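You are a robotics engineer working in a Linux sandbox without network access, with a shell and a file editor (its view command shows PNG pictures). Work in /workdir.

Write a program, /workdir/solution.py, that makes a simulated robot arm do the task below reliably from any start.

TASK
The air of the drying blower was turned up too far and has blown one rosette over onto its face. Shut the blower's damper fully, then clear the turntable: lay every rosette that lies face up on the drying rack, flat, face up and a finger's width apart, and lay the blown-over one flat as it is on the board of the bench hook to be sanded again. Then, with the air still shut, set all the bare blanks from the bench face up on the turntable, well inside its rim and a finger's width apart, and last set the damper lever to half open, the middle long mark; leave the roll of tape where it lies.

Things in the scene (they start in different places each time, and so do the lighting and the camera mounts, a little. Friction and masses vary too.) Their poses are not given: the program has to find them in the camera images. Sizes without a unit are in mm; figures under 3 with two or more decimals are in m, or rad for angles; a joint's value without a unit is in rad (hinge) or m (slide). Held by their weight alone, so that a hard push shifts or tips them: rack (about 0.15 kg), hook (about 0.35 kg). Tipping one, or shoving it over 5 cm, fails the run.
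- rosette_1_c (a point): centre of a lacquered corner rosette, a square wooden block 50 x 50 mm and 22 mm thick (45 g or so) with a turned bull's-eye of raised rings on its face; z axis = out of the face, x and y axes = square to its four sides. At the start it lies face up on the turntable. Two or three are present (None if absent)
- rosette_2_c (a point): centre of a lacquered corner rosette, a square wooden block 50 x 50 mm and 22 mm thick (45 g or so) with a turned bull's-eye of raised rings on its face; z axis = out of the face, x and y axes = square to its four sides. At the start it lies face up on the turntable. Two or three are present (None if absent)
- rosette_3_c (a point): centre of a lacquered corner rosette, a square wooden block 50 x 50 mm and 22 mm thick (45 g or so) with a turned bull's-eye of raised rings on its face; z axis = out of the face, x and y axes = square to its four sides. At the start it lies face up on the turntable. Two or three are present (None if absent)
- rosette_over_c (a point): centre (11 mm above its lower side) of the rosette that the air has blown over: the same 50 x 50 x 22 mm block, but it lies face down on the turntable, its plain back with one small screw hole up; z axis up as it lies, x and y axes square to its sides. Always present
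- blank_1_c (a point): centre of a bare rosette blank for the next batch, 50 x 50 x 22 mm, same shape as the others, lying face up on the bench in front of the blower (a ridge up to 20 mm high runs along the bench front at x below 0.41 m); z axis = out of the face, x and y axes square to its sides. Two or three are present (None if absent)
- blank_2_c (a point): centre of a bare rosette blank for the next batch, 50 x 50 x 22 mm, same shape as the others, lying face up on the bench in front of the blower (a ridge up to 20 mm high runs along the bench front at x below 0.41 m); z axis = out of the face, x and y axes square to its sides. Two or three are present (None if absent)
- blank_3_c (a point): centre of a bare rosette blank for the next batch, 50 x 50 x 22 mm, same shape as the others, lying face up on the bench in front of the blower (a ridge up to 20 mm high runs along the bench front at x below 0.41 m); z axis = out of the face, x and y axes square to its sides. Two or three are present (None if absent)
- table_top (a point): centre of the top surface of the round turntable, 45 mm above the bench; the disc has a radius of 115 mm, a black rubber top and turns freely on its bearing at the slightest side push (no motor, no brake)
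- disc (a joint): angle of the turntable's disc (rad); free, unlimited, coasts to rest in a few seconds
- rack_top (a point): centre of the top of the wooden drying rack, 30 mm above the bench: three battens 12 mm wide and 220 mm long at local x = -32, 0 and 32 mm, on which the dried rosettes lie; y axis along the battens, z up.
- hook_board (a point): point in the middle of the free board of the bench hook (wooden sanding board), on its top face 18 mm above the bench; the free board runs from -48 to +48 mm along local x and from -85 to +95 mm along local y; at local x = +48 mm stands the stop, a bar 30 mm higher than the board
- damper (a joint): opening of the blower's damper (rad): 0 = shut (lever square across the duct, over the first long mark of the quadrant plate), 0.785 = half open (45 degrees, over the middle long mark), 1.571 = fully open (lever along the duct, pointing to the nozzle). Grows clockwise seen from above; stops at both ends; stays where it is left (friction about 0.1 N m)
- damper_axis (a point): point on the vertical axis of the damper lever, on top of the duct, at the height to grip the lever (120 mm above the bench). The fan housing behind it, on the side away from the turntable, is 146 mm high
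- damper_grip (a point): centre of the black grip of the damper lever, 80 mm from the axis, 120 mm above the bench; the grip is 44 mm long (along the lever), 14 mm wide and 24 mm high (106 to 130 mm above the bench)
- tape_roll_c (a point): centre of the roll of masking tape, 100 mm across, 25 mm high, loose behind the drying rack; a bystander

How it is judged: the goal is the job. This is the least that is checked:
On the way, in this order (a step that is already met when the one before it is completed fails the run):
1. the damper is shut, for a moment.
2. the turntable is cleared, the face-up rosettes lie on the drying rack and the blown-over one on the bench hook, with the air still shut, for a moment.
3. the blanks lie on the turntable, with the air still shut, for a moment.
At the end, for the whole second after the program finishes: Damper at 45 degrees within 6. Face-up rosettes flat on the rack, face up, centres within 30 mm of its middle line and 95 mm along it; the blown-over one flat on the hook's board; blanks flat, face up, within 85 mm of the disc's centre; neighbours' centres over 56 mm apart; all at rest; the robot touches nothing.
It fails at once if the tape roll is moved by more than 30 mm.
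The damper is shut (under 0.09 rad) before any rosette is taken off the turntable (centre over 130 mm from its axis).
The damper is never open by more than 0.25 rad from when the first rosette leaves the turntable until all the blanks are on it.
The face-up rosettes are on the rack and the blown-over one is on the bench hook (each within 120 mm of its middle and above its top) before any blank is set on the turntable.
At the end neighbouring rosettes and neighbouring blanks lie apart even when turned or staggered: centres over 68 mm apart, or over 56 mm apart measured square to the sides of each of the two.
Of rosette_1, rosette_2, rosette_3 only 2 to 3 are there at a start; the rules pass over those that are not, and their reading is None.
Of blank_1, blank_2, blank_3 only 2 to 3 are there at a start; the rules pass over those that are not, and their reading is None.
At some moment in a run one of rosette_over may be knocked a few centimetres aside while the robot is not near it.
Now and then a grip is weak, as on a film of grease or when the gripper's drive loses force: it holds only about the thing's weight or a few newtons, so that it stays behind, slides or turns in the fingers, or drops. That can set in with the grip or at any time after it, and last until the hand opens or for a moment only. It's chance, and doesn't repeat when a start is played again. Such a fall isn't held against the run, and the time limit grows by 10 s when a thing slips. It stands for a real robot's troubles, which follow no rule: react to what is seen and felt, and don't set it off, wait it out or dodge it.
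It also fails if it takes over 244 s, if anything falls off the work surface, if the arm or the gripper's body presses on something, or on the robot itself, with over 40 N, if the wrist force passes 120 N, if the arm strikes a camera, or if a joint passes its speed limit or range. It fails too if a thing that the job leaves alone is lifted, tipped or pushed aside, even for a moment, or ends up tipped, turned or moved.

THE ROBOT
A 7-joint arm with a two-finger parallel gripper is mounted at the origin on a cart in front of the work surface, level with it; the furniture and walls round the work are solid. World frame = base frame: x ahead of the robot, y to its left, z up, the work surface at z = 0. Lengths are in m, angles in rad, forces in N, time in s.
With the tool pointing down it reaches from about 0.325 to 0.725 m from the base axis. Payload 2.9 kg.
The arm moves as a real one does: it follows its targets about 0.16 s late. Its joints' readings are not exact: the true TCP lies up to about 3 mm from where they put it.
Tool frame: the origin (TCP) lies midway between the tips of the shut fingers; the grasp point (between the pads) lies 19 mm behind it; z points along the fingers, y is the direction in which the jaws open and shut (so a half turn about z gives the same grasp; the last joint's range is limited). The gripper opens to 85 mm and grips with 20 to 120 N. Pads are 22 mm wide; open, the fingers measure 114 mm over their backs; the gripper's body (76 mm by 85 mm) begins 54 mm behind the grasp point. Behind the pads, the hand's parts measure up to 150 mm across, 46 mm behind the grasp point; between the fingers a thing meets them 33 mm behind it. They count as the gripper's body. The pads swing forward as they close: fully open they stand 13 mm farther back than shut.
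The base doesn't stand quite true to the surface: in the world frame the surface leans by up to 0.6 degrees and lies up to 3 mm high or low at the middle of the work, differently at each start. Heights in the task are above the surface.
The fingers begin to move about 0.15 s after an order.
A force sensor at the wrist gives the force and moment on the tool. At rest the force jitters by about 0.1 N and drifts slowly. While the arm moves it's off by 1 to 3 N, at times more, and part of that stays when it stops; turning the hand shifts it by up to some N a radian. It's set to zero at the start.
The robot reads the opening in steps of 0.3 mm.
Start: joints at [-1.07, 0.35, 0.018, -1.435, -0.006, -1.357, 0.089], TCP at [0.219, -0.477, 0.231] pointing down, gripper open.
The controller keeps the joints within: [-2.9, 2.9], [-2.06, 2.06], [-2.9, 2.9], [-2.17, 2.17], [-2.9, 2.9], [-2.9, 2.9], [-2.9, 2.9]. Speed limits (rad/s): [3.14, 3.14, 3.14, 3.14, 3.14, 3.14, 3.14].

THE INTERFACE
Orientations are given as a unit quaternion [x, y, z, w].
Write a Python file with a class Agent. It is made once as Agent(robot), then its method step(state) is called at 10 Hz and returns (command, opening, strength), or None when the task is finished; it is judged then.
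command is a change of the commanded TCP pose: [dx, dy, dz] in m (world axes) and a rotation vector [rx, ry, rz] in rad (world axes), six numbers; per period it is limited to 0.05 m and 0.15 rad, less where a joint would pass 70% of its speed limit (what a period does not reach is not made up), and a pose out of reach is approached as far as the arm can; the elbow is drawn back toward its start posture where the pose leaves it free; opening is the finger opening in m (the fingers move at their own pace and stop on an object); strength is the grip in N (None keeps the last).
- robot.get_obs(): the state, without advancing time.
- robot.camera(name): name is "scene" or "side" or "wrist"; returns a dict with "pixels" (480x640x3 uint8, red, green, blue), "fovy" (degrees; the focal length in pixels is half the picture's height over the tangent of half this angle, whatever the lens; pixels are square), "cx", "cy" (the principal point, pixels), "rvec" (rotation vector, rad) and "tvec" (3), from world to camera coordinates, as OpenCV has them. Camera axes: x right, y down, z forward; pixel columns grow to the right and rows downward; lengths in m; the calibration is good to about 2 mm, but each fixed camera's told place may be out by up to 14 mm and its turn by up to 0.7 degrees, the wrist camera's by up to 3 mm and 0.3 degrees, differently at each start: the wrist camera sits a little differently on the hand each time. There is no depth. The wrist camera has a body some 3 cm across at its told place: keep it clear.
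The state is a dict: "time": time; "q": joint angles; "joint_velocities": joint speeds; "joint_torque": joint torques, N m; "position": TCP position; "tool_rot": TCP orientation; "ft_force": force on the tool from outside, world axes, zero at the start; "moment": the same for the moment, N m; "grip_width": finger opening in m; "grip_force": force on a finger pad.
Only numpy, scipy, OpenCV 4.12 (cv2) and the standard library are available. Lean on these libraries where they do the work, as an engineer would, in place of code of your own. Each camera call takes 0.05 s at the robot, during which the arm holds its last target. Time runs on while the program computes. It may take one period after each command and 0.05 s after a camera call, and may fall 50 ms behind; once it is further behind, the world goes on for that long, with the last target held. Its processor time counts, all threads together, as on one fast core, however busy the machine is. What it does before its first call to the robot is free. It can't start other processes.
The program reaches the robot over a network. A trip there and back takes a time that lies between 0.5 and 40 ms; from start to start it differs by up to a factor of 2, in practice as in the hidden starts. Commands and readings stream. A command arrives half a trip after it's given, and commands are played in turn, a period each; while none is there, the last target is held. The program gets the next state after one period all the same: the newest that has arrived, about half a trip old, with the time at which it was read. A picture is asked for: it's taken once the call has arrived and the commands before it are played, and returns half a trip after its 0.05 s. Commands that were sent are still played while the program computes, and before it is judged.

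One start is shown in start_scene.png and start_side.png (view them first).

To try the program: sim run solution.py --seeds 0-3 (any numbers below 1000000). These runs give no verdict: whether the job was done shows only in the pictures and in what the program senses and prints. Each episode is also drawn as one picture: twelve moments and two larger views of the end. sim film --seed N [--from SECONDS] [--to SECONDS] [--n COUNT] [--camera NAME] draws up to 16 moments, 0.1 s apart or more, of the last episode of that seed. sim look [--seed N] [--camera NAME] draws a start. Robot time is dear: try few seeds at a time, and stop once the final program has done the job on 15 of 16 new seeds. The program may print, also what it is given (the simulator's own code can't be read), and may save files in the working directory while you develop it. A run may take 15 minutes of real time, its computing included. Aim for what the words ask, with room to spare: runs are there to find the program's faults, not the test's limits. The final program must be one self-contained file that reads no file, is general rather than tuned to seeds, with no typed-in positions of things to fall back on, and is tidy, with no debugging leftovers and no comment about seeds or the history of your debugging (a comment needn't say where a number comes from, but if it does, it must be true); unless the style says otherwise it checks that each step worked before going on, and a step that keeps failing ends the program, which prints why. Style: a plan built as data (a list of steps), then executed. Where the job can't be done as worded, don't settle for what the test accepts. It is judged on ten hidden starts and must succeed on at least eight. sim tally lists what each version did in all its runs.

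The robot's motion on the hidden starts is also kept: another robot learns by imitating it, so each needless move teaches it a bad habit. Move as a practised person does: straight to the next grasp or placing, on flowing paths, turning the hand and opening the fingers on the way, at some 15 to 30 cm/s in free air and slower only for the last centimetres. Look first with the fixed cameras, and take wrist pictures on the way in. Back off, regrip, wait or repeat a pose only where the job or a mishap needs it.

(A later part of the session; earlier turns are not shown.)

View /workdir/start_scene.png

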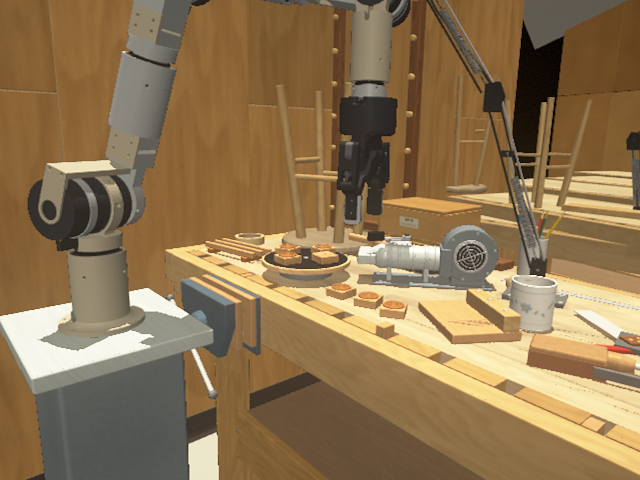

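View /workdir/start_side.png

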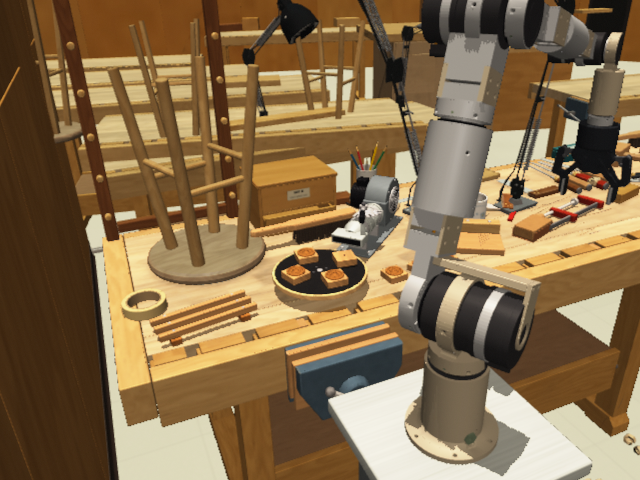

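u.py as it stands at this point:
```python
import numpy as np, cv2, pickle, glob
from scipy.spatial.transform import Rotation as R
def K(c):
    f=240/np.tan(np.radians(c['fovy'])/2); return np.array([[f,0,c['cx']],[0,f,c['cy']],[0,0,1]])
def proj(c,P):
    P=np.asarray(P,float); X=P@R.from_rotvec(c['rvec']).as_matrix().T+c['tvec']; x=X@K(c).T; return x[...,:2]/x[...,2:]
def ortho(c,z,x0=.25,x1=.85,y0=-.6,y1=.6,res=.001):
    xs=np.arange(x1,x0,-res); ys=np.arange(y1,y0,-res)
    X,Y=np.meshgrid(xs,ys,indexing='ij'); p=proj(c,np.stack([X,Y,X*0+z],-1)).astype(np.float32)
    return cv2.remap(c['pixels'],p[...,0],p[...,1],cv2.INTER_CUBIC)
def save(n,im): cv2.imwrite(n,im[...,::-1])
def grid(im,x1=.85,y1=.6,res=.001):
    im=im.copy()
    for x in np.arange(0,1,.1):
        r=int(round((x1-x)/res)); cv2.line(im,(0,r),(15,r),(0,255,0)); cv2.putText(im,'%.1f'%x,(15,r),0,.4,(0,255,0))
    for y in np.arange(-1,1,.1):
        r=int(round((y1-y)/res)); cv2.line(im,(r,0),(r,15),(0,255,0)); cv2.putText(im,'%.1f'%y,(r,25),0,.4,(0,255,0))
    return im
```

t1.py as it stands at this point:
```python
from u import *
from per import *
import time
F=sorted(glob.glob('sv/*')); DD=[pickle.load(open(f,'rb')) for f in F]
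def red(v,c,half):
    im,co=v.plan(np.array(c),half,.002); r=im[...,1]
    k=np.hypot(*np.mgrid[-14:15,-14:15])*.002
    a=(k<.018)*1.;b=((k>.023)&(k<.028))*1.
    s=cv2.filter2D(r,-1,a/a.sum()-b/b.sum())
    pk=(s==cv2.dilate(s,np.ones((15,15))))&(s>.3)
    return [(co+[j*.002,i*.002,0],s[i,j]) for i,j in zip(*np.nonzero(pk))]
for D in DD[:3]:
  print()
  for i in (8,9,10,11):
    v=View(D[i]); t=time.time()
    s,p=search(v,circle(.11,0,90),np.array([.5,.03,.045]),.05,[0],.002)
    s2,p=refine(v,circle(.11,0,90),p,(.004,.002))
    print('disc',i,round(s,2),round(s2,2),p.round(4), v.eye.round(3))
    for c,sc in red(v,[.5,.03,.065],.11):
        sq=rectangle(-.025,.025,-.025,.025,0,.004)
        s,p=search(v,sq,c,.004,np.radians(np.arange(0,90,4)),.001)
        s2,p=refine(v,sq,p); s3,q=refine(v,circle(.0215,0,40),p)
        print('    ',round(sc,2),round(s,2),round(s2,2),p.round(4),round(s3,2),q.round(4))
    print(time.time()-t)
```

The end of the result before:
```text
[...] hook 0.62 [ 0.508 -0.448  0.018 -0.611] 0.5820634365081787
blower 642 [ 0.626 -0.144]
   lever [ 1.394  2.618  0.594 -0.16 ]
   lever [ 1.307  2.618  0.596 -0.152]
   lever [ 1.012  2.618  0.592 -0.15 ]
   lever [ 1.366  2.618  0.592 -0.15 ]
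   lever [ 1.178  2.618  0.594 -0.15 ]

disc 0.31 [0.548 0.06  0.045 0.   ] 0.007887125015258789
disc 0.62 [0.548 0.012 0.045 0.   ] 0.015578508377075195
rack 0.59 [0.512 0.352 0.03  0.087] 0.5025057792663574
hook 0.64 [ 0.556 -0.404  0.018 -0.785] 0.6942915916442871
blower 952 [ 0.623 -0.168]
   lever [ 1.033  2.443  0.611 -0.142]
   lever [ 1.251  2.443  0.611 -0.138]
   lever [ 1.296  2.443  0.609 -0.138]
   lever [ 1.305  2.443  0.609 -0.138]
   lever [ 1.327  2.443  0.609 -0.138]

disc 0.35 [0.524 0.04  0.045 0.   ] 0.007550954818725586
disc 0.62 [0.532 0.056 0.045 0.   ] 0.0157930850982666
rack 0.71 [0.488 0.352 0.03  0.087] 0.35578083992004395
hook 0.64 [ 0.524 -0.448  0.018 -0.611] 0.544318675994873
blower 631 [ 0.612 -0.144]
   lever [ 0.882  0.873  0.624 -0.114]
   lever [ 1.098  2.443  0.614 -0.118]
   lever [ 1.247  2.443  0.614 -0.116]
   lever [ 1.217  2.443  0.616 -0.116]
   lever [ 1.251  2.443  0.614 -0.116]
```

```bash
cd /workdir; cat > t5.py <<'E'
exec(open('t1.py').read().split("for D in DD")[0])
np.set_printoptions(precision=4,suppress=True)
LEVER=np.vstack([circle(.006,.004,10),circle(.0105,0,14)[1:],line((.101,-.004),(.101,.004),0,.003)]+[l for s in (-1,1) for l in (line((.014,s*.0048),(.056,s*.0048),0,.005),line((.061,s*.007),(.097,s*.007),0,.003))])
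def mark(a,r0,w):
    o=np.vstack([line((r0,s*w),(.052,s*w),0,.002) for s in (-1,1)]); p,n=posed(o,np.array([0,0,0,-a])); return np.c_[p,n]
PLATE=np.vstack([mark(np.radians(a),*((.041,.0013) if a%45==0 else (.047,.0008))) for a in range(0,91,15)])
ims=[]
for D in DD:
  print()
  for i in (4,5,6,7):
    v=View(D[i]);t=time.time()
    s,p=search(v,LEVER,np.array([.66,-.16,.12]),.07,np.radians(np.arange(110,230,3)),.002,.25)
    s2,p=refine(v,LEVER,p,give=.003)
    s3,q=search(v,PLATE,p-[0,0,.012,0],.003,np.radians(np.arange(197,237,.7)),.0007,.3)
    s4,r=refine(v,PLATE,q,(.001,.001))
    print(i,'%.2f %.2f'%(s,s2),p[:3],np.degrees(p[3]).round(1),'%.2f %.2f'%(s3,s4),q[:3],np.degrees(q[3]).round(1),r[:3],np.degrees(r[3]).round(1),round(time.time()-t,3))
    if i in(5,):
        im=cv2.resize(D[i]['pixels'],None,fx=3,fy=3,interpolation=cv2.INTER_CUBIC)
        for u in np.vstack([v.project(posed(LEVER,p)[0]),v.project(posed(PLATE,r)[0])]): cv2.circle(im,tuple((u*3+1).round().astype(int)),1,(0,255,0),-1)
        ims.append(im[:660,700:1300])
save('o.png',np.vstack([np.hstack(ims[:3]),np.hstack(ims[3:])]))
E
OMP_NUM_THREADS=1 python3 t5.py
```

View /workdir/o.png

```text

4 0.65 0.80 [ 0.6596 -0.1922  0.1208] 143.3 0.71 1.00 [ 0.661  -0.1922  0.1088] 218.0 [ 0.6606 -0.192   0.1093] 218.1 0.047
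5 0.62 0.95 [ 0.6599 -0.1882  0.1187] 142.7 0.62 0.91 [ 0.6606 -0.1875  0.1067] 218.7 [ 0.6601 -0.1877  0.1077] 218.5 0.038
6 0.62 0.98 [ 0.66   -0.1882  0.1188] 142.9 0.62 0.91 [ 0.6607 -0.1875  0.1068] 218.7 [ 0.66   -0.1877  0.1076] 218.5 0.042
7 0.49 0.83 [ 0.6603 -0.1869  0.1192] 143.8 0.66 0.91 [ 0.6603 -0.1869  0.1072] 218.7 [ 0.6594 -0.1871  0.1082] 218.4 0.038

4 0.53 0.91 [ 0.6795 -0.1791  0.1179] 162.3 0.69 0.91 [ 0.6809 -0.1777  0.1059] 216.6 [ 0.6804 -0.1784  0.1062] 216.0 0.04
5 0.59 0.98 [ 0.6793 -0.1746  0.1174] 160.2 0.65 1.00 [ 0.68   -0.1725  0.1054] 218.0 [ 0.6794 -0.1742  0.1051] 216.3 0.038
6 0.59 0.94 [ 0.6793 -0.1743  0.1164] 160.5 0.65 1.00 [ 0.68   -0.1729  0.1044] 218.0 [ 0.6794 -0.1741  0.1046] 216.4 0.037
7 0.54 0.82 [ 0.6796 -0.174   0.1183] 160.8 0.63 1.00 [ 0.6789 -0.1719  0.1063] 218.0 [ 0.6782 -0.1732  0.1068] 216.3 0.036

4 0.50 0.88 [ 0.6855 -0.1845  0.1178] 165.3 0.73 0.96 [ 0.6855 -0.1838  0.1058] 221.5 [ 0.6856 -0.1841  0.1058] 220.9 0.037
5 0.46 0.95 [ 0.6842 -0.182   0.1188] 163.7 0.68 0.96 [ 0.6842 -0.182   0.1068] 220.8 [ 0.6843 -0.182   0.1067] 221.2 0.036
6 0.47 0.89 [ 0.684  -0.182   0.1193] 163.9 0.70 0.96 [ 0.684  -0.182   0.1073] 220.8 [ 0.684  -0.182   0.1074] 221.2 0.037
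7 0.41 0.69 [ 0.6855 -0.1793  0.1223] 165.7 0.43 0.67 [ 0.6841 -0.1814  0.1103] 221.5 [ 0.6832 -0.1809  0.1097] 221.5 0.035

4 0.55 0.86 [ 0.6647 -0.1885  0.1165] 154.5 0.57 1.00 [ 0.6654 -0.1878  0.1045] 215.2 [ 0.6652 -0.188   0.1045] 214.8 0.036
5 0.62 0.94 [ 0.663  -0.1858  0.1183] 152.7 0.68 0.96 [ 0.663  -0.1858  0.1063] 215.2 [ 0.6632 -0.1863  0.1053] 214.7 0.035
6 0.59 0.97 [ 0.663  -0.1856  0.1175] 152.8 0.68 0.96 [ 0.663  -0.1856  0.1055] 215.2 [ 0.6632 -0.1861  0.1042] 214.6 0.038
7 0.49 0.68 [ 0.662  -0.1852  0.1217] 152.5 0.60 0.91 [ 0.6627 -0.1817  0.1097] 218.0 [ 0.6623 -0.1849  0.1082] 214.7 0.037

4 0.58 0.82 [ 0.6746 -0.1868  0.1189] 145.0 0.77 1.00 [ 0.6753 -0.1854  0.1069] 218.0 [ 0.6751 -0.1862  0.1069] 217.2 0.037
5 0.55 0.97 [ 0.6728 -0.1854  0.1214] 142.9 0.70 0.91 [ 0.6728 -0.1847  0.1094] 218.0 [ 0.673  -0.1851  0.1088] 217.3 0.036
6 0.55 0.89 [ 0.6713 -0.1862  0.1199] 141.9 0.74 0.91 [ 0.6734 -0.1848  0.1079] 218.0 [ 0.6731 -0.1855  0.1076] 217.1 0.037
7 0.43 0.92 [ 0.6717 -0.1832  0.1178] 144.5 0.58 0.89 [ 0.6724 -0.1867  0.1058] 215.9 [ 0.6725 -0.1869  0.1061] 215.9 0.036

4 0.64 0.91 [ 0.6751 -0.1708  0.1188] 140.7 0.72 1.00 [ 0.6765 -0.1694  0.1068] 216.6 [ 0.6757 -0.1709  0.1076] 215.4 0.037
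5 0.57 0.94 [ 0.6741 -0.1681  0.1206] 138.6 0.65 1.00 [ 0.6741 -0.1688  0.1086] 215.2 [ 0.6739 -0.1685  0.1098] 215.8 0.035
6 0.57 0.97 [ 0.6741 -0.1682  0.1207] 138.6 0.68 0.96 [ 0.6741 -0.1689  0.1087] 215.2 [ 0.6737 -0.1685  0.1103] 215.7 0.037
7 0.50 0.89 [ 0.6745 -0.1668  0.1184] 139.5 0.73 0.96 [ 0.6745 -0.1689  0.1064] 215.2 [ 0.6739 -0.1682  0.1087] 215.7 0.036
```

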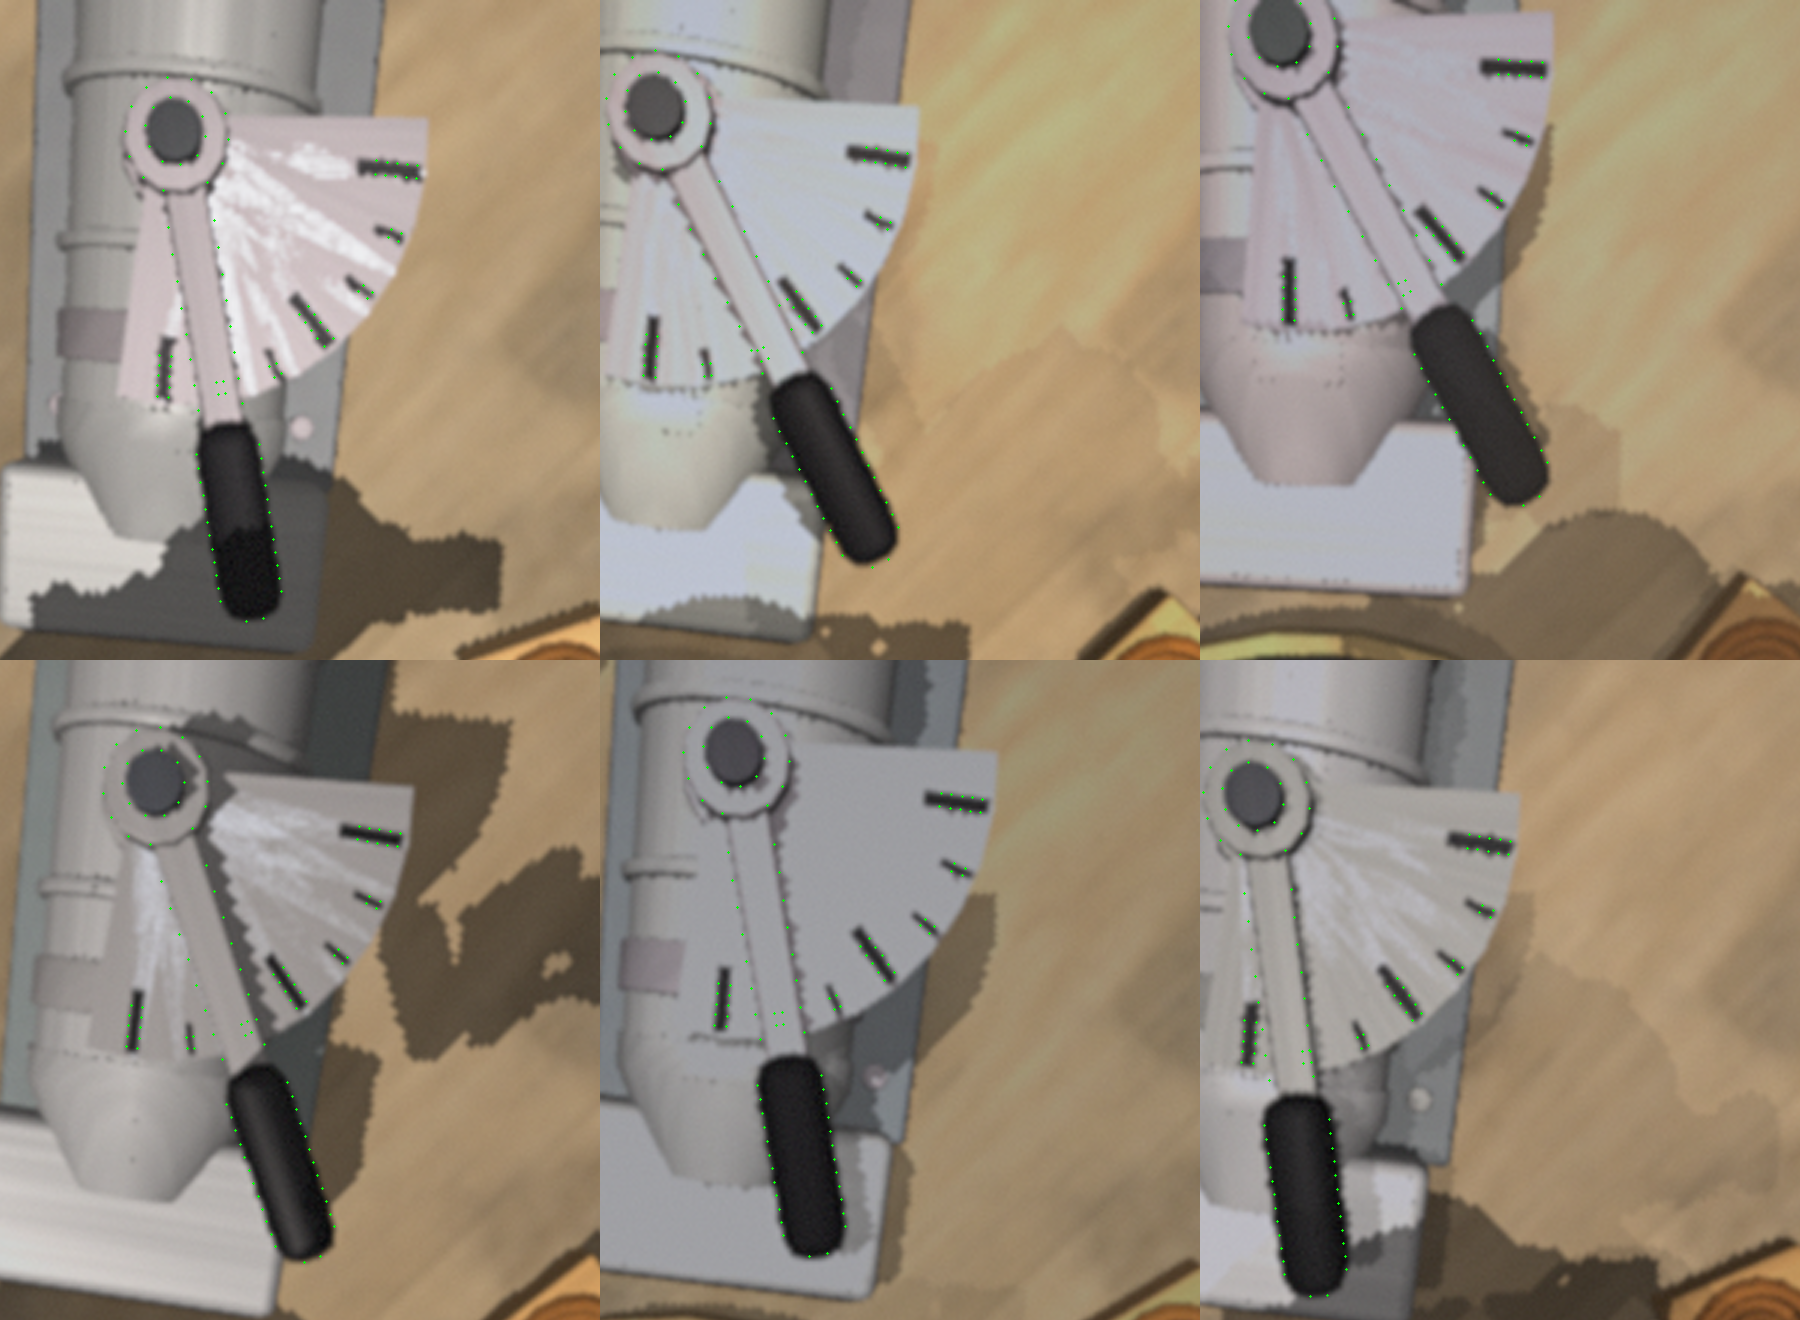

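```bash
cd /workdir; cat > solution.py <<'E'
"""Shut the damper, clear the turntable, load the blanks, set the damper half open.

The fixed cameras give the rough layout. Wrist pictures taken on the way in give exact
poses, by fitting each thing's outline to the edges in the picture. A pose is
(x, y, z, yaw); a block's z is that of the surface it lies on.
"""
from collections import deque, namedtuple
from dataclasses import dataclass

import cv2
import numpy as np
from scipy.spatial.transform import Rotation

cv2.setNumThreads(1)

Step = namedtuple("Step", "title action argument")
PLAN = [
    Step("find the things on the bench", "survey", None),
    Step("shut the damper", "set_damper", 0.0),
    Step("lay the face-up rosettes on the rack", "transfer", "rosette"),
    Step("lay the blown-over rosette on the bench hook", "transfer", "over"),
    Step("set the blanks on the turntable", "transfer", "blank"),
    Step("set the damper half open", "set_damper", np.pi / 4),
]
TRIES = 5

# The robot.
PERIOD = 0.1
START = (0.219, -0.477, 0.231)
FAST, NEAR, SLOW, CREEP = 0.27, 0.17, 0.12, 0.012     # m/s
TURN_RATE = 1.3                                       # rad/s
EASY_YAW = np.radians(-70)                            # hand's heading that suits most of the job
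YAW_RANGE = np.radians([-160, 20])                    # keeps the wrist camera off the back of the bench
GRASP_HEIGHT = 0.003                                  # TCP above the surface a block lies on
HOVER = 0.055                                         # the last stretch is straight down from here
CARRY_Z = 0.098                                       # clears blocks on the turntable
HIGH_Z = 0.165                                        # clears the blower
LOOK_Z = 0.19

# The things.
SIDE, THICK, SHOULDER = 0.050, 0.022, 0.0175          # a block; its rings stand above the shoulder
DISC_Z, DISC_RADIUS, RACK_Z, HOOK_Z = 0.045, 0.115, 0.030, 0.018
LEVER_Z, LEVER_ARM, PLATE_DROP = 0.120, 0.080, 0.012
RIDGE_X, RIDGE_Z = 0.41, 0.020

# Places, in the frame of the rack or of the group of blanks. On the rack each rosette bridges two battens.
RACK_SLOTS = [(-0.016, 0.072), (-0.016, 0.0), (-0.016, -0.072)]
DISC_SLOTS = [(0.037, -0.028), (0.0, 0.050), (-0.037, -0.028)]


class Mishap(Exception):
    """Something did not go as it should; the step is taken up again."""


def unit(angle):
    return np.array([np.cos(angle), np.sin(angle)])


def bearing(v):
    return np.arctan2(v[1], v[0])


def turned(xy, angle):
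    c, s = unit(angle)
    return np.asarray(xy) @ np.array([[c, s], [-s, c]])


def wrap(angle, period=2 * np.pi):
    return (angle + period / 2) % period - period / 2


def apart(a, b):
    return np.hypot(a[0] - b[0], a[1] - b[1])


def shifted(pose, xy=(0, 0), z=0.0, yaw=0.0):
    """The pose moved within its own frame."""
    return pose + np.r_[turned(xy, pose[3]), z, yaw]


def fan(centre, half, step):
    """Angles round `centre` (rad), out to `half` degrees either way."""
    return centre + np.radians(np.arange(-half, half + step / 2, step))


# ---------------------------------------------------------------------------------------------
# Outlines: rows of (x, y, z, direction of the edge's normal) in a thing's own frame.

def line(a, b, z, step):
    a, b = np.array(a), np.array(b)
    n = max(2, int(apart(a, b) / step))
    xy = a + np.outer((np.arange(n) + 0.5) / n, b - a)
    return np.column_stack([xy, np.full(n, z), np.full(n, bearing(b - a) - np.pi / 2)])


def rectangle(x, y, half_x, half_y, z, step):
    corners = np.array([(-1, -1), (1, -1), (1, 1), (-1, 1)]) * (half_x, half_y) + (x, y)
    return np.vstack([line(corners[i - 1], corners[i], z, step) for i in range(4)])


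def bar(x0, x1, half_width, step):
    return np.vstack([line((x0, y), (x1, y), 0, step) for y in (-half_width, half_width)])


def circle(radius, z, n):
    angles = np.arange(n) * 2 * np.pi / n
    return np.column_stack([radius * unit(angles).T, np.full(n, z), angles])


def posed(outline, pose):
    points = np.column_stack([turned(outline[:, :2], pose[3]), outline[:, 2]]) + pose[:3]
    return points, outline[:, 3] + pose[3]


def quadrant_mark(degrees):
    mark = bar(0.041, 0.052, 0.0013, 0.002) if degrees % 45 == 0 else bar(0.047, 0.052, 0.0008, 0.002)
    return np.column_stack(posed(mark, np.array([0, 0, 0, -np.radians(degrees)])))


DISC = circle(0.109, 0, 72)
RACK = np.vstack([rectangle(x, 0, 0.006, 0.110, 0, 0.012) for x in (-0.032, 0, 0.032)]
                 + [line((x - 0.008, y), (x + 0.008, y), -0.011, 0.004)
                    for x in (-0.016, 0.016) for y in (-0.088, -0.068, 0.068, 0.088)])
HOOK = np.vstack([line((-0.048, -0.085), (-0.048, 0.095), 0, 0.008)]
                 + [line((-0.048, y), (0.048, y), 0, 0.006) for y in (-0.085, 0.095)]
                 + [line((0.048, -0.085), (0.048, 0.072), z, 0.008) for z in (0, 0.030)])
LEVER = np.vstack([circle(0.006, 0.004, 10), circle(0.0105, 0, 14)[1:], bar(0.014, 0.056, 0.0048, 0.005),
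                   bar(0.061, 0.097, 0.007, 0.003), line((0.101, -0.004), (0.101, 0.004), 0, 0.003)])
QUADRANT = np.vstack([quadrant_mark(degrees) for degrees in range(0, 91, 15)])
BLOCK = {"up": rectangle(0, 0, SIDE / 2, SIDE / 2, SHOULDER, 0.004),
         "down": rectangle(0, 0, SIDE / 2, SIDE / 2, THICK, 0.004)}


# ---------------------------------------------------------------------------------------------
# Seeing.

class View:
    """One picture with its calibration."""

    # Log RGB to brightness, redness and yellowness; shadows hardly change the last two.
    MIX = np.float32([[1 / 3, 1 / 3, 1 / 3], [3, -3, 0], [0, 3, -3]])

    def __init__(self, shot):
        f = shot["pixels"].shape[0] / 2 / np.tan(np.radians(shot["fovy"]) / 2)
        rotation = Rotation.from_rotvec(shot["rvec"]).as_matrix()
        self.eye = -rotation.T @ shot["tvec"]
        self.matrix = np.array([[f, 0, shot["cx"]], [0, f, shot["cy"]], [0, 0, 1]]) @ rotation
        self.rgb = cv2.GaussianBlur(shot["pixels"].astype(np.float32) + 8, (3, 3), 0.6)

    def project(self, points):
        p = (points - self.eye) @ self.matrix.T
        return p[..., :2] / p[..., 2:]

    def shows(self, points, last_row=480):
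        u, v = self.project(points).T
        return (u > 2) & (u < 637) & (v > 2) & (v < last_row - 3)

    def slide(self, points, z):
        """The points moved along their lines of sight to height z."""
        ray = points - self.eye
        return self.eye + ray * ((z - self.eye[2]) / ray[..., 2])[..., None]

    def sample(self, points):
        return cv2.remap(self.rgb, self.project(points).astype(np.float32), None, cv2.INTER_LINEAR,
                         borderMode=cv2.BORDER_REPLICATE)

    def from_above(self, centre, half, res):
        """A map of the level plane through `centre` (columns x, rows y) and where its first cell lies."""
        n = np.ceil(np.broadcast_to(half, 2) / res).astype(int)
        corner = np.r_[centre[:2] - n * res, centre[2]]
        homography = self.matrix @ np.column_stack([[res, 0, 0], [0, res, 0], corner - self.eye])
        image = cv2.warpPerspective(self.rgb, homography, tuple(2 * n + 1), borderMode=cv2.BORDER_REPLICATE,
                                    flags=cv2.INTER_LINEAR | cv2.WARP_INVERSE_MAP)
        return cv2.transform(cv2.log(image), self.MIX), corner


def search(view, outline, centre, span, yaws, res, faint=0.15):
    """Score (1 at best) and pose at which the outline lies best along edges; `faint` ones count half."""
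    shapes = []
    for yaw in yaws:
        points, normals = posed(outline, np.r_[centre[:3], yaw])
        shapes.append((np.rint((view.slide(points, centre[2]) - centre[:3])[:, :2] / res).astype(int), normals))
    m = max(np.abs(cells).max() for cells, _ in shapes)
    n = np.ceil(np.broadcast_to(span, 2) / res).astype(int)
    image, _ = view.from_above(centre, (n + m - 0.5) * res, res)
    gx, gy = (cv2.Sobel(image, cv2.CV_32F, *order, scale=0.25) for order in ((1, 0), (0, 1)))
    xx, yy, xy = (cv2.transform(a * b, np.ones((1, 3))) for a, b in ((gx, gx), (gy, gy), (gx, gy)))
    doubled_angle = np.stack([xx - yy, 2 * xy]) / (xx + yy + faint ** 2)
    windows = np.lib.stride_tricks.sliding_window_view(doubled_angle, tuple(2 * n[::-1] + 1), axis=(1, 2))
    found = []
    for yaw, (cells, normals) in zip(yaws, shapes):
        weights = np.float32(unit(2 * normals) / len(cells))
        _, score, _, at = cv2.minMaxLoc(np.tensordot(weights, windows[:, cells[:, 1] + m, cells[:, 0] + m], 2))
        found.append((score, np.r_[centre[:2] + (at - n) * res, centre[2], yaw]))
    return max(found, key=lambda f: f[0])


def refine(view, outline, pose, reaches=(0.003, 0.0015), give=0.005):
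    """Robust fit of the outline to the strongest edges within each reach; z may `give` about that much."""
    pose, z = pose.copy(), pose[2]
    prior = 1e-3 * np.diag([1, 1, 1 / give, 1])
    for reach in reaches:
        points, normals = posed(outline, pose)
        n, arm, ray = unit(normals).T, points - pose[:3], points - view.eye
        across = np.pad(n, ((0, 0), (0, 1)))[:, None]
        offsets = np.linspace(-reach, reach, 21)
        outer, inner = (view.sample(points[:, None] + (offsets[:, None] + d) * across) for d in (5e-4, -5e-4))
        slope = np.linalg.norm(outer - inner, axis=2) / outer.mean(axis=(1, 2))[:, None]
        gap = offsets[np.argmax(slope * (1 - 0.5 * (offsets / reach) ** 2), axis=1)]
        good = (np.abs(gap) < reach) & (slope.max(axis=1) > 0.06)
        jacobian = np.column_stack([n, -np.sum(n * ray[:, :2], axis=1) / ray[:, 2],
                                    arm[:, 0] * n[:, 1] - arm[:, 1] * n[:, 0]])
        change = np.zeros(4)
        for scale in (3e-3, 2e-3, 1e-3, 6e-4, 6e-4):
            w = good / np.hypot(1, (gap - jacobian @ change) / scale)
            change = np.linalg.lstsq(np.vstack([jacobian * w[:, None], prior]),
                                     np.r_[gap * w, prior[:, 2] * (z - pose[2])], rcond=None)[0]
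        pose += change
    return pose


def locate(view, outline, guess, span, yaws, res, least, last_row=310, faint=0.15, **fit):
    """Exact pose of an outline near `guess` in a wrist picture, or None. The fingers begin at `last_row`."""
    shown = outline[view.shows(posed(outline, guess)[0], last_row)]
    if len(shown) < 0.35 * len(outline):
        return None
    score, pose = search(view, shown, guess, span, yaws, res, faint)
    return refine(view, shown, pose, **fit) if score > least else None


def spots(view, centre, half, face):
    """Points at the height of `centre` that look like a bull's-eye (face up) or a screw hole (face down)."""
    channel, sign, core, ring, least = {"up": (1, 1, 0.018, (0.024, 0.029), 0.25),
                                        "down": (0, -1, 0.002, (0.005, 0.012), 0.45)}[face]
    res = 0.002 if face == "up" else 0.0015
    image, corner = view.from_above(centre, half + ring[1], res)
    n = int(ring[1] / res)
    r = np.hypot(*np.mgrid[-n:n + 1, -n:n + 1]) * res
    inside, outside = r < core, (r > ring[0]) & (r < ring[1])
    contrast = cv2.filter2D(image[..., channel], -1, sign * (inside / inside.sum() - outside / outside.sum()))
    contrast[cv2.blur(image[..., 1] + image[..., 2], (9, 9)) < 0.9] = 0
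    rows, columns = np.nonzero((contrast > least) & (contrast == cv2.dilate(contrast, np.ones((13, 13)))))
    order = np.argsort(-contrast[rows, columns])
    points = corner + res * np.column_stack([columns, rows, 0 * rows])[order]
    return points[view.shows(points) & np.all(np.abs(points - centre)[:, :2] <= half, axis=1)]


def find_blocks(view, centre, half, faces, levels, least=0.5):
    """(face, pose) of the blocks within `half` of `centre` that lie on a surface at one of the levels."""
    found = []
    for face in faces:
        top = BLOCK[face][0, 2]
        for spot in spots(view, np.r_[centre[:2], np.mean(levels) + top], half, face)[:6]:
            fits = [search(view, BLOCK[face], view.slide(spot, z + top) - (0, 0, top), 0.003, fan(0, 45, 5), 0.001)
                    for z in levels]
            score, pose = max(fits, key=lambda f: f[0])
            if score > least and all(apart(pose, other) > 0.02 for _, other in found):
                found.append((face, refine(view, BLOCK[face], pose)))
    return found


# ---------------------------------------------------------------------------------------------
# Moving.

def attitude(pose):
    return Rotation.from_euler("ZX", [pose[3], np.pi])


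class Arm:
    """An aim point runs along straight legs; the hand follows a moving average of it, which rounds the corners.

    The methods that take time are generators that yield one command per period.
    """

    SMOOTHING = np.array([1, 2, 2, 2, 1]) / 8

    def __init__(self, state):
        self.state = state
        self.aim = np.r_[START, self.pose[3]]
        self.sent = self.aim.copy()
        self.trail = deque([self.aim.copy()] * len(self.SMOOTHING), len(self.SMOOTHING))
        self.opening, self.strength = 0.085, 40
        self.holding = False

    @property
    def pose(self):
        heading = Rotation.from_quat(self.state["tool_rot"]).apply([1, 0, 0])
        return np.r_[self.state["position"], EASY_YAW + wrap(bearing(heading) - EASY_YAW)]

    @property
    def force(self):
        return np.array(self.state["ft_force"])

    def tick(self, count=1):
        for _ in range(count):
            self.trail.append(self.aim.copy())
            pose = self.SMOOTHING @ np.array(self.trail)
            command = np.r_[pose[:3] - self.sent[:3], (attitude(pose) * attitude(self.sent).inv()).as_rotvec()]
            self.sent = pose
            yield command, self.opening, self.strength
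            if self.holding and self.state["grip_width"] < SIDE - 0.008:
                raise Mishap("the block slipped out of the fingers")

    def stop_at(self, pose):
        self.aim = pose.copy()
        self.trail.extend([pose.copy()] * len(self.SMOOTHING))

    def leg(self, goal, speed):
        """Aim points, a period apart, from the present one to the goal."""
        move = goal - self.aim
        duration = max(np.linalg.norm(move[:3]) / speed, abs(move[3]) / TURN_RATE)
        return np.linspace(self.aim, goal, max(1, int(np.ceil(duration / PERIOD - 0.2))) + 1)[1:]

    def follow(self, path):
        for point in path:
            self.aim = point
            yield from self.tick()

    def glide(self, goal, speed):
        """Returns when the aim point arrives, with the hand still under way."""
        yield from self.follow(self.leg(goal, speed))

    def lower(self, goal, limit=10):
        """Down to the goal, slower at the end. False if the hand met something on the way."""
        free = self.force[2]
        for height, speed in ((0.015, SLOW), (0, SLOW / 2), (0, 0), (0, 0), (0, 0), (0, 0)):
            for point in self.leg(shifted(goal, z=height), speed) if speed else [goal]:
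                yield from self.follow([point])
                if self.force[2] - free > limit:
                    self.stop_at(self.pose)
                    return False
        return True

    def feel(self, path, along, limit):
        """Creep along the path until the force along `along` has risen by `limit`; whether it has."""
        free = self.force @ along
        for point in [*path, path[-1], path[-1]]:
            self.stop_at(point)
            yield from self.tick()
            if self.force @ along - free > limit:
                self.stop_at((self.pose + point) / 2)
                return True
        return False

    def close(self, strength):
        """Grip; returns the width at which the fingers stopped."""
        self.opening, self.strength = 0.0, strength
        yield from self.tick(2)
        for _ in range(15):
            before = self.state["grip_width"]
            yield from self.tick()
            if abs(self.state["grip_width"] - before) < 0.0007:
                break
        return self.state["grip_width"]

    def release(self, opening):
        self.holding, self.opening = False, opening
        held = self.state["grip_width"]
        for _ in range(8):
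            yield from self.tick()
            if self.state["grip_width"] > min(held + 0.003, opening - 0.002):
                break


def hand_points(opening):
    """Points round the lower edges of the fingers, knuckles and wrist camera: (x ahead, y left, height above TCP)."""
    parts = [rectangle(0, side * (opening / 2 + 0.0075), 0.011, 0.0075, 0.003, 0.004) for side in (-1, 1)]
    parts += [rectangle(0, 0, 0.018, opening / 2 + 0.022, 0.035, 0.01), rectangle(0, 0, 0.038, 0.075, 0.060, 0.015),
              circle(0.018, 0.122, 10) + (0.081, 0.019, 0, 0)]
    return np.vstack(parts)


def clearance(hand, opening, boxes):
    """Least level distance from the hand to boxes (pose of the top's centre, half sizes, corner radius)."""
    points, _ = posed(hand_points(opening), hand)
    least = np.inf
    for top, half, radius in boxes:
        low = points[points[:, 2] < top[2] + 0.004]
        if len(low):
            d = np.abs(turned(low[:, :2] - top[:2], -top[3])) - half
            distance = np.linalg.norm(np.maximum(d, 0), axis=1) + np.minimum(d.max(axis=1), 0)
            least = min(least, distance.min() - radius)
    return least


# ---------------------------------------------------------------------------------------------
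# The job.

@dataclass(eq=False)
class Block:
    kind: str               # "rosette", "over" or "blank"
    face: str               # "up" or "down", as it lies
    pose: np.ndarray
    slot: int | None = None
    done: bool = False
    lost: bool = False


def proper_face(kind):
    return "down" if kind == "over" else "up"


class Agent:
    def __init__(self, robot):
        self.robot = robot
        self.arm = None
        self.script = self.execute(PLAN)
        self.blocks = []
        self.disc = self.rack = self.hook = self.blower = None
        self.quadrant = self.lever = None       # both at the damper's axis; the quadrant's yaw is that of "shut"
        self.group = None                       # frame of the group of blanks on the turntable
        self.turntable_seen = False
        self.correction = {}                    # per fixed camera: from where it puts things to where they are

    def step(self, state):
        self.arm = self.arm or Arm(state)
        self.arm.state = state
        return next(self.script, None)

    def execute(self, plan):
        for step in plan:
            for _ in range(TRIES):
                try:
                    yield from getattr(self, step.action)(step.argument)
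                    break
                except Mishap as mishap:
                    print(f"{self.arm.state['time']:.1f} s, {step.title}: {mishap}")
                    yield from self.back_off()
            else:
                print(f"Stopped: could not {step.title} in {TRIES} tries.")
                return
        yield from self.arm.tick(4)
        print("Done.")

    def look(self, camera="wrist"):
        view = View(self.robot.camera(camera))
        view.eye += self.correction.get(camera, 0)
        return view

    # Ways.

    def back_off(self):
        """After a mishap: come to rest, let go and rise."""
        arm = self.arm
        arm.holding = False
        arm.aim = arm.sent.copy()
        yield from arm.release(max(0.066, arm.opening))
        yield from self.rise()

    def rise(self):
        aim = self.arm.aim
        if aim[2] < CARRY_Z:
            yield from self.arm.glide(np.r_[aim[:2], CARRY_Z, aim[3]], NEAR)

    def travel(self, goal):
        """Through free air to the goal: round the front of the blower or, from or to a place close by, over it."""
        arm, axis = self.arm, self.quadrant[:2]
        radius = min(0.195, apart(arm.aim, axis), apart(goal, axis))
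        if radius < 0.17:
            if arm.aim[2] < HIGH_Z and apart(arm.aim, axis) < 0.17:
                yield from arm.glide(np.r_[arm.aim[:2], HIGH_Z, arm.aim[3]], NEAR)
            goal = np.r_[goal[:2], max(goal[2], HIGH_Z), goal[3]]
        path = arm.leg(goal, FAST)
        for point in path:
            if radius >= 0.17 and apart(point, axis) < radius and point[2] < HIGH_Z:
                point[:2] = axis + radius * unit(bearing(point[:2] - axis))
            elif radius < 0.17 and apart(point, axis) < 0.2:
                point[2] = max(point[2], HIGH_Z)
        yield from arm.follow(path)

    def approach(self, hand, arc):
        """Swing in to just above the hand pose, from `arc` higher up."""
        hover = shifted(hand, z=HOVER)
        if apart(self.arm.aim, hover) > 0.08:
            back = 0.035 * unit(bearing(self.arm.aim - hover))
            yield from self.travel(np.r_[hover[:2] + back, max(hover[2] + arc, CARRY_Z), hover[3]])
        yield from self.arm.glide(hover, NEAR)

    # The first look.

    def survey(self, _):
        scene, side = self.look("scene"), self.look("side")
        middle, span = np.array([0.52, 0, 0]), (0.16, 0.56)         # all of the bench that is within reach
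        found = {"turntable": search(side, DISC, middle + (0, 0, DISC_Z), span, [0], 0.004, 0.5),
                 "rack": search(side, RACK[::2], middle + (0, 0, RACK_Z), span, fan(0, 84, 6), 0.005, 0.3),
                 "bench hook": search(scene, HOOK[::2], middle + (0, 0, HOOK_Z), span, fan(0, 84, 6), 0.005)}
        for name, (score, _) in found.items():
            if score < 0.3:
                raise Mishap(f"the fixed cameras do not show the {name}")
        self.disc, self.rack, self.hook = (pose for _, pose in found.values())
        grey = True
        for view in (scene, side):
            image, corner = view.from_above(shifted(self.disc, z=0.03), 0.3, 0.005)
            grey = grey & (np.abs(image[..., 1] + image[..., 2]) < 0.7) & (image[..., 0] > 4.3)
        xy = corner[:2] + 0.005 * np.argwhere(grey)[:, ::-1]
        xy = xy[np.abs(np.linalg.norm(xy - self.disc[:2], axis=1) - 0.2) < 0.07]
        if len(xy) < 50:
            raise Mishap("the fixed cameras do not show the blower beside the turntable")
        self.blower = np.median(xy, axis=0)
        yield from self.arm.tick()

    # The damper.

    def damper_angle(self):
        return wrap(self.quadrant[3] - self.lever[3])

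    def on_lever(self, angle):
        """Hand pose on the lever's grip at this opening of the damper, the camera towards the axis."""
        along = self.quadrant[3] - angle
        return np.r_[self.quadrant[:2] + LEVER_ARM * unit(along), self.lever[2] - 0.008, wrap(along + np.pi)]

    def see_damper(self, view):
        if self.lever is None:
            to_nozzle = bearing(self.disc[:2] - self.blower)
            score, lever = search(view, LEVER, np.r_[self.blower + 0.05 * unit(to_nozzle + np.pi), LEVER_Z], 0.075,
                                  fan(to_nozzle + np.pi / 4, 64, 4), 0.0025, 0.25)
            if score < 0.3:
                raise Mishap("the damper lever is not to be seen")
            lever = refine(view, LEVER, lever, give=0.003)
            guess = np.r_[lever[:2], lever[2] - PLATE_DROP, bearing(self.disc - lever) + np.pi / 2]
            yaws = fan(guess[3], 12, 1)
        else:
            guess, yaws = self.quadrant, fan(self.quadrant[3], 2, 1)
        quadrant = locate(view, QUADRANT, guess, 0.006, yaws, 0.0007, 0.3, 480, 0.3, reaches=(0.001, 0.001))
        if quadrant is None:
            raise Mishap("the marks of the damper's quadrant are not to be seen")
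        axis = shifted(quadrant, z=PLATE_DROP)
        _, lever = search(view, LEVER, axis, 0, fan(quadrant[3] - np.pi / 4, 50, 2), 0.001, 0.25)
        score, lever = search(view, LEVER, axis, 0, fan(lever[3], 2, 0.4), 0.0007, 0.25)
        if score < 0.15:
            raise Mishap("the damper lever is not to be seen")
        self.quadrant, self.lever = quadrant, lever

    def first_approach(self):
        """Head for the blower, passing over the blanks, and find the lever."""
        arm = self.arm
        heading = bearing(self.blower - self.disc[:2])
        path = arm.leg(np.r_[self.blower - 0.02 * unit(heading), LOOK_Z + 0.02, wrap(heading + 0.3)], FAST)
        arm.opening = 0.085
        yield from arm.follow(path[:-5])
        view = self.look()
        yield from arm.follow(path[-5:-3])
        self.see_blanks(view)
        yield from arm.follow(path[-3:])
        view = self.look()
        yield from arm.tick()
        self.see_damper(view)
        return view

    def set_damper(self, target):
        arm = self.arm
        if self.lever is None:
            view = yield from self.first_approach()
            arm.opening = 0.045
            yield from arm.glide(shifted(self.on_lever(self.damper_angle()), z=HOVER), NEAR)
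            self.see_blanks(view)
        else:
            arm.opening = 0.045
            yield from self.approach(self.on_lever(self.damper_angle()), 0.01)
        self.see_damper(self.look())
        angle = self.damper_angle()
        yield from arm.glide(shifted(self.on_lever(angle), z=HOVER - 0.012), SLOW)
        if not (yield from arm.lower(self.on_lever(angle))):
            raise Mishap("the fingers met something above the lever")
        if not 0.008 < (yield from arm.close(20)) < 0.022:
            raise Mishap("the fingers missed the lever")

        shutting = target == 0
        goal = target + 0.05 if shutting else target
        yield from self.swing(angle, goal)
        if shutting:
            path = [self.on_lever(a) for a in np.arange(goal, -0.09, -0.012)[1:]]
            yield from arm.feel(path, np.r_[unit(self.quadrant[3] - np.pi / 2), 0], 5)
        yield from arm.release(0.045)
        yield from arm.glide(shifted(arm.aim, z=HOVER), NEAR)
        self.see_damper(self.look())
        if abs(self.damper_angle() - target) > np.radians(3):
            raise Mishap(f"the damper stands at {np.degrees(self.damper_angle()):.0f} degrees")

    def swing(self, start, end):
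        count = int(abs(end - start) / 0.09) + 1
        yield from self.arm.follow([self.on_lever(a) for a in np.linspace(start, end, count + 1)[1:]])
        yield from self.arm.tick(5)

    # Keeping track of the blocks.

    def waiting(self, kind):
        return [b for b in self.blocks if b.kind == kind and not b.done]

    def update(self, found, reach=0.03):
        """Give known blocks the poses found; returns the blocks seen and the finds that fit none."""
        seen, new = [], []
        for face, pose in found:
            known = [b for b in self.blocks if b.face == face and not b.lost and b not in seen]
            block = min(known, key=lambda b: apart(b.pose, pose), default=None)
            if block and apart(block.pose, pose) < reach:
                block.pose = pose
                seen.append(block)
            else:
                new.append((face, pose))
        return seen, new

    def on_disc(self, pose):
        return apart(pose, self.disc) < DISC_RADIUS

    def see_blanks(self, view):
        _, new = self.update(find_blocks(view, (self.disc + self.hook) / 2, 0.17, ["up"], [0.0]))
        self.blocks += [Block("blank", *find) for find in new
                        if apart(find[1], self.disc) > DISC_RADIUS + 0.02 and find[1][2] < 0.012]

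    def see_turntable(self):
        """From above the turntable, list what lies on it."""
        yaw = np.clip(self.arm.aim[3], EASY_YAW - 0.6, EASY_YAW + 0.6)
        self.arm.opening = 0.085
        yield from self.travel(np.r_[self.disc[:2] - 0.015 * unit(yaw), LOOK_Z, yaw])
        yield from self.arm.tick(2)
        view = self.look()
        disc = locate(view, DISC, self.disc, 0.045, [0], 0.002, 0.35, faint=0.5, reaches=(0.008, 0.002))
        if disc is None:
            raise Mishap("the turntable is not to be seen")
        if not self.turntable_seen:
            self.correction["side"] = np.r_[(disc - self.disc)[:2], 0]
            self.rack[:2] += self.correction["side"][:2]
        self.disc, self.turntable_seen = disc, True
        found = find_blocks(view, disc, DISC_RADIUS, ["up", "down"], [disc[2]])
        self.blocks = [b for b in self.blocks if b.kind == "blank" or not self.on_disc(b.pose)]
        self.blocks += [Block("rosette" if face == "up" else "over", face, pose)
                        for face, pose in found if self.on_disc(pose)]

    def hunt(self, block):
        """Find a block that is not where it should be, near where it was last known."""
        arm = self.arm
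        arm.opening = 0.085
        yaw = np.clip(arm.aim[3], *YAW_RANGE)
        for xy, z in (((0, 0), HIGH_Z), ((0, 0.09), 0.22), ((0, -0.09), 0.22)):
            spot = block.pose[:2] + xy
            yield from self.travel(np.r_[spot - 0.015 * unit(yaw), z, yaw])
            yield from arm.tick(4)
            found = find_blocks(self.look(), spot, 0.15, ["up", "down"], [0, HOOK_Z, RACK_Z, DISC_Z], 0.42)
            _, new = self.update(found)
            if new:
                block.face, block.pose = min(new, key=lambda find: apart(find[1], block.pose))
                block.lost = False
                return
        raise Mishap("a block is lost")

    # Picking and placing.

    def obstacles(self, but):
        duct = np.r_[self.quadrant[:2], 0, self.quadrant[3] - np.pi / 2]
        boxes = [(shifted(b.pose, z=THICK), SIDE / 2, 0) for b in self.blocks if b is not but and not b.lost]
        return boxes + [(np.array([RIDGE_X - 0.03, 0, RIDGE_Z, 0]), (0.03, 1), 0),
                        (shifted(self.disc, z=-0.004), 0, DISC_RADIUS),
                        (shifted(self.rack, z=-0.004), (0.042, 0.110), 0),
                        (shifted(self.hook, (0.015, 0.005), -0.004), (0.063, 0.090), 0),
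                        (shifted(self.hook, (0.063, 0), 0.030), (0.015, 0.085), 0),
                        (shifted(duct, z=0.1), (0.122, 0.042), 0),
                        (shifted(duct, (-0.16, 0), 0.146), (0.08, 0.06), 0),
                        (shifted(self.lever, (0.05, 0), 0.010), (0.052, 0.008), 0)]

    def best_grasp(self, blocks):
        """(block, hand pose, opening) with room for the fingers and the least way and turning."""
        aim, options = self.arm.aim, []
        for block in blocks:
            boxes = self.obstacles(block)
            for quarter in range(4):
                yaw = EASY_YAW + wrap(block.pose[3] + quarter * np.pi / 2 - EASY_YAW)
                if not YAW_RANGE[0] <= yaw <= YAW_RANGE[1]:
                    continue
                hand = np.r_[block.pose[:2], block.pose[2] + GRASP_HEIGHT, yaw]
                opening = 0.070
                room = clearance(hand, opening, boxes)
                squeeze = np.clip(0.006 - room, 0, 0.005)
                cost = (400 * max(0.006 - room, 0) + abs(yaw - aim[3]) + abs(yaw - EASY_YAW) + 3 * apart(hand, aim))
                options.append((cost, block, hand, opening - 2 * squeeze))
        return min(options, key=lambda option: option[0])[1:]

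    def pick(self, blocks):
        arm = self.arm
        block, hand, arm.opening = self.best_grasp(blocks)
        yield from self.approach(hand, 0.035)
        for _ in range(20):
            before = block.pose
            faces = {b.face for b in self.blocks if apart(b.pose, before) < 0.15}
            seen, _ = self.update(find_blocks(self.look(), before, 0.1, sorted(faces), [before[2]], 0.42))
            if block not in seen:
                block.lost = True
                raise Mishap("the block is not where it was")
            _, hand, arm.opening = self.best_grasp([block])
            if apart(before, block.pose) < 0.006 or not self.on_disc(block.pose):
                break
            yield from arm.glide(shifted(hand, z=HOVER), NEAR)      # the turntable may still be coasting
            yield from arm.tick(5)
        if apart(hand, arm.aim) > 0.008 or abs(hand[3] - arm.aim[3]) > 0.15:
            yield from arm.glide(shifted(hand, z=HOVER), NEAR)
        yield from arm.glide(shifted(hand, z=HOVER - 0.012), SLOW)
        if not (yield from arm.lower(hand)):
            raise Mishap("the fingers met something on the way down")
        width = yield from arm.close(40)
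        if abs(width - SIDE) > 0.004:
            raise Mishap(f"the fingers closed to {1000 * width:.0f} mm")
        arm.holding = True
        return block

    def place_for(self, block):
        """Where the block belongs; the yaw is the hand's."""
        if block.kind == "over":
            return shifted(self.hook, (-0.002, 0.005))
        if block.slot is None:
            block.slot = min({0, 1, 2} - {b.slot for b in self.blocks if b.kind == block.kind})
        if block.kind == "rosette":
            return shifted(self.rack, RACK_SLOTS[block.slot], yaw=-np.pi / 2)
        if self.group is None:
            self.group = np.r_[self.disc[:3], np.clip(self.arm.aim[3], EASY_YAW - 0.7, EASY_YAW + 0.3)]
        return shifted(self.group, DISC_SLOTS[block.slot])

    def see_destination(self, view, kind):
        """Take a close look at what a block of this kind is laid on."""
        first = not any(b.done for b in self.blocks if b.kind == kind)
        if kind == "rosette" and first:
            pose = locate(view, RACK, self.rack, 0.028, fan(self.rack[3], 10, 2), 0.002, 0.35, give=0.002)
            if pose is None:
                raise Mishap("the rack is not to be seen")
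            self.rack = pose
        elif kind == "over":
            pose = locate(view, HOOK, self.hook, 0.045, fan(self.hook[3], 10, 2), 0.002, 0.35, give=0.001)
            if pose is None:
                raise Mishap("the bench hook is not to be seen")
            self.hook = pose
        elif kind == "blank" and not first:
            seen, _ = self.update(find_blocks(view, self.disc, 0.08, ["up"], [self.disc[2]]))
            turns = [wrap(bearing(b.pose - self.disc) - bearing(self.place_for(b) - self.disc)) for b in seen if b.done]
            self.group[3] += np.mean(turns or 0)

    def place(self, block):
        arm = self.arm
        block.lost = True
        try:
            yield from self.rise()
            yield from self.approach(shifted(self.place_for(block), z=GRASP_HEIGHT), 0.015)
            self.see_destination(self.look(), block.kind)
            goal = self.place_for(block)
            hand = shifted(goal, z=GRASP_HEIGHT)
            if apart(hand, arm.aim) > 0.008:
                yield from arm.glide(shifted(hand, z=HOVER - 0.005), NEAR)
            yield from arm.glide(shifted(hand, z=HOVER - 0.015), SLOW)
            if (yield from arm.lower(shifted(hand, z=0.004), 5)):
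                yield from arm.feel(arm.leg(shifted(hand, z=-0.006), CREEP), np.array([0, 0, 1]), 2)
        finally:
            block.pose = arm.pose - (0, 0, GRASP_HEIGHT, 0)
        yield from arm.release(0.062)
        yield from self.rise()
        found = find_blocks(self.look(), goal, 0.02, [block.face], [goal[2]], 0.3)
        if not found:
            raise Mishap("the block does not lie where it was put")
        block.pose, block.lost = found[0][1], False
        if apart(block.pose, goal) > 0.008 or abs(wrap(block.pose[3] - goal[3], np.pi / 2)) > 0.15:
            raise Mishap("the block lies askew")
        block.done = True

    def transfer(self, kind):
        if not self.turntable_seen:
            yield from self.see_turntable()
        while blocks := self.waiting(kind):
            for block in blocks:
                if block.lost:
                    yield from self.hunt(block)
            block = yield from self.pick(blocks)
            yield from self.place(block)
E
cat > dev.py <<'E'
import numpy as np, pickle, os, time, traceback
exec(open('/workdir/solution.py').read())
np.set_printoptions(precision=4,suppress=True,linewidth=200)
Base=Agent
class Rob:
    def __init__(s,r,a): s.r=r; s.a=a
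    def camera(s,n):
        c=s.r.camera(n); s.a.shots.append(dict(c,name=n,t=s.a.arm.state['time'],st=s.a.arm.state)); return c
    def get_obs(s): return s.r.get_obs()
class Agent(Base):
    def __init__(s,r):
        s.shots=[];s.log=[];s.ev=[]
        Base.__init__(s,Rob(r,s))
    def step(s,st):
        t=time.process_time()
        try: o=Base.step(s,st)
        except Exception: print(traceback.format_exc()); o=None
        g=s.script; names=[]
        while g is not None and getattr(g,'gi_frame',None): names.append(g.gi_code.co_name); g=g.gi_yieldfrom
        s.log.append(dict(st=st,sent=s.arm.sent.copy(),aim=s.arm.aim.copy(),op=s.arm.opening,cpu=time.process_time()-t,where='/'.join(names[1:-1]),ns=len(s.shots),
            blocks=[(b.kind,b.face,b.pose.copy(),b.done,b.lost) for b in s.blocks],w={k:np.copy(getattr(s,k)) for k in('disc','rack','hook','quadrant','lever')}))
        if o is None:
            for n in('scene','side'): s.robot.camera(n)
            os.makedirs('/workdir/runs',exist_ok=True); f='/workdir/runs/%d.pkl'%int(time.time()*10%1e7)
            pickle.dump((s.log,s.shots),open(f,'wb')); print(f,'damper',s.lever is not None and round(np.degrees(s.damper_angle()),1))
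        return o
E
cat > show.py <<'E'
import sys
from u import *
np.set_printoptions(precision=1,suppress=True,linewidth=220)
L,S=pickle.load(open(sys.argv[1],'rb')); a,b=map(float,sys.argv[2:4])
for l in L:
    st=l['st']
    if a<=st['time']<=b: print('%.2f'%st['time'],(st['position']*1000),((l['sent'][:3]-st['position'])*1000),'%.0f'%np.degrees(l['sent'][3]),'F',st['ft_force'],'w%.1f g%.0f'%(st['grip_width']*1000,st['grip_force']),'c%.0f'%(l['cpu']*1000),l['ns'],l['where'])
E
cat > sheet.py <<'E'
import sys
from u import *
import solution as so
L,S=pickle.load(open(sys.argv[1],'rb')); idx=range(len(S)) if len(sys.argv)<3 else eval(sys.argv[2]); ims=[]
for i in idx:
    c=S[i]; im=c['pixels'].copy(); k=next((j for j,l in enumerate(L) if l['ns']>i),len(L)-1); l=L[min(k+1,len(L)-1)]
    if c['name']=='wrist':
        ms=[(so.BLOCK[f],p) for _,f,p,_,lost in l['blocks'] if not lost]+[(m,l['w'][n]) for m,n in((so.DISC,'disc'),(so.RACK,'rack'),(so.HOOK,'hook'),(so.QUADRANT,'quadrant'),(so.LEVER,'lever')) if l['w'][n].ndim]
        for m,p in ms:
            for u in proj(c,so.posed(m,p)[0]):
                if abs(u).max()<2000: cv2.circle(im,tuple(u.round().astype(int)),1,(0,255,0),-1)
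    cv2.putText(im,'%d t=%.1f'%(i,c['t']),(5,470),0,.8,(0,255,255),2); ims.append(im)
n=3 if len(ims)<=9 else 5
while len(ims)%n: ims.append(ims[0]*0)
o=np.vstack([np.hstack(ims[i:i+n]) for i in range(0,len(ims),n)])
save('o.png',cv2.resize(o,(1920,int(o.shape[0]*1920/o.shape[1])),interpolation=cv2.INTER_AREA))
E
time sim run dev.py --seeds 2
```

```text
seed 2: ran (64.47 s, 0.17 s of it while the program computed)
  peaks (forces smoothed over 0.04 s; joint_speed as a share of its limit): {'wrist_N': 33.45, 'joint_speed': 0.53}
  printed:
    41.5 s, set the blanks on the turntable: the block slipped out of the fingers
    Done.
    /workdir/runs/2240599.pkl damper 44.2
seed 2 drawn, picture: /workdir/pics/film_11_2.png
1 run

real	4m11.475s
user	0m0.025s
sys	0m0.054s
```

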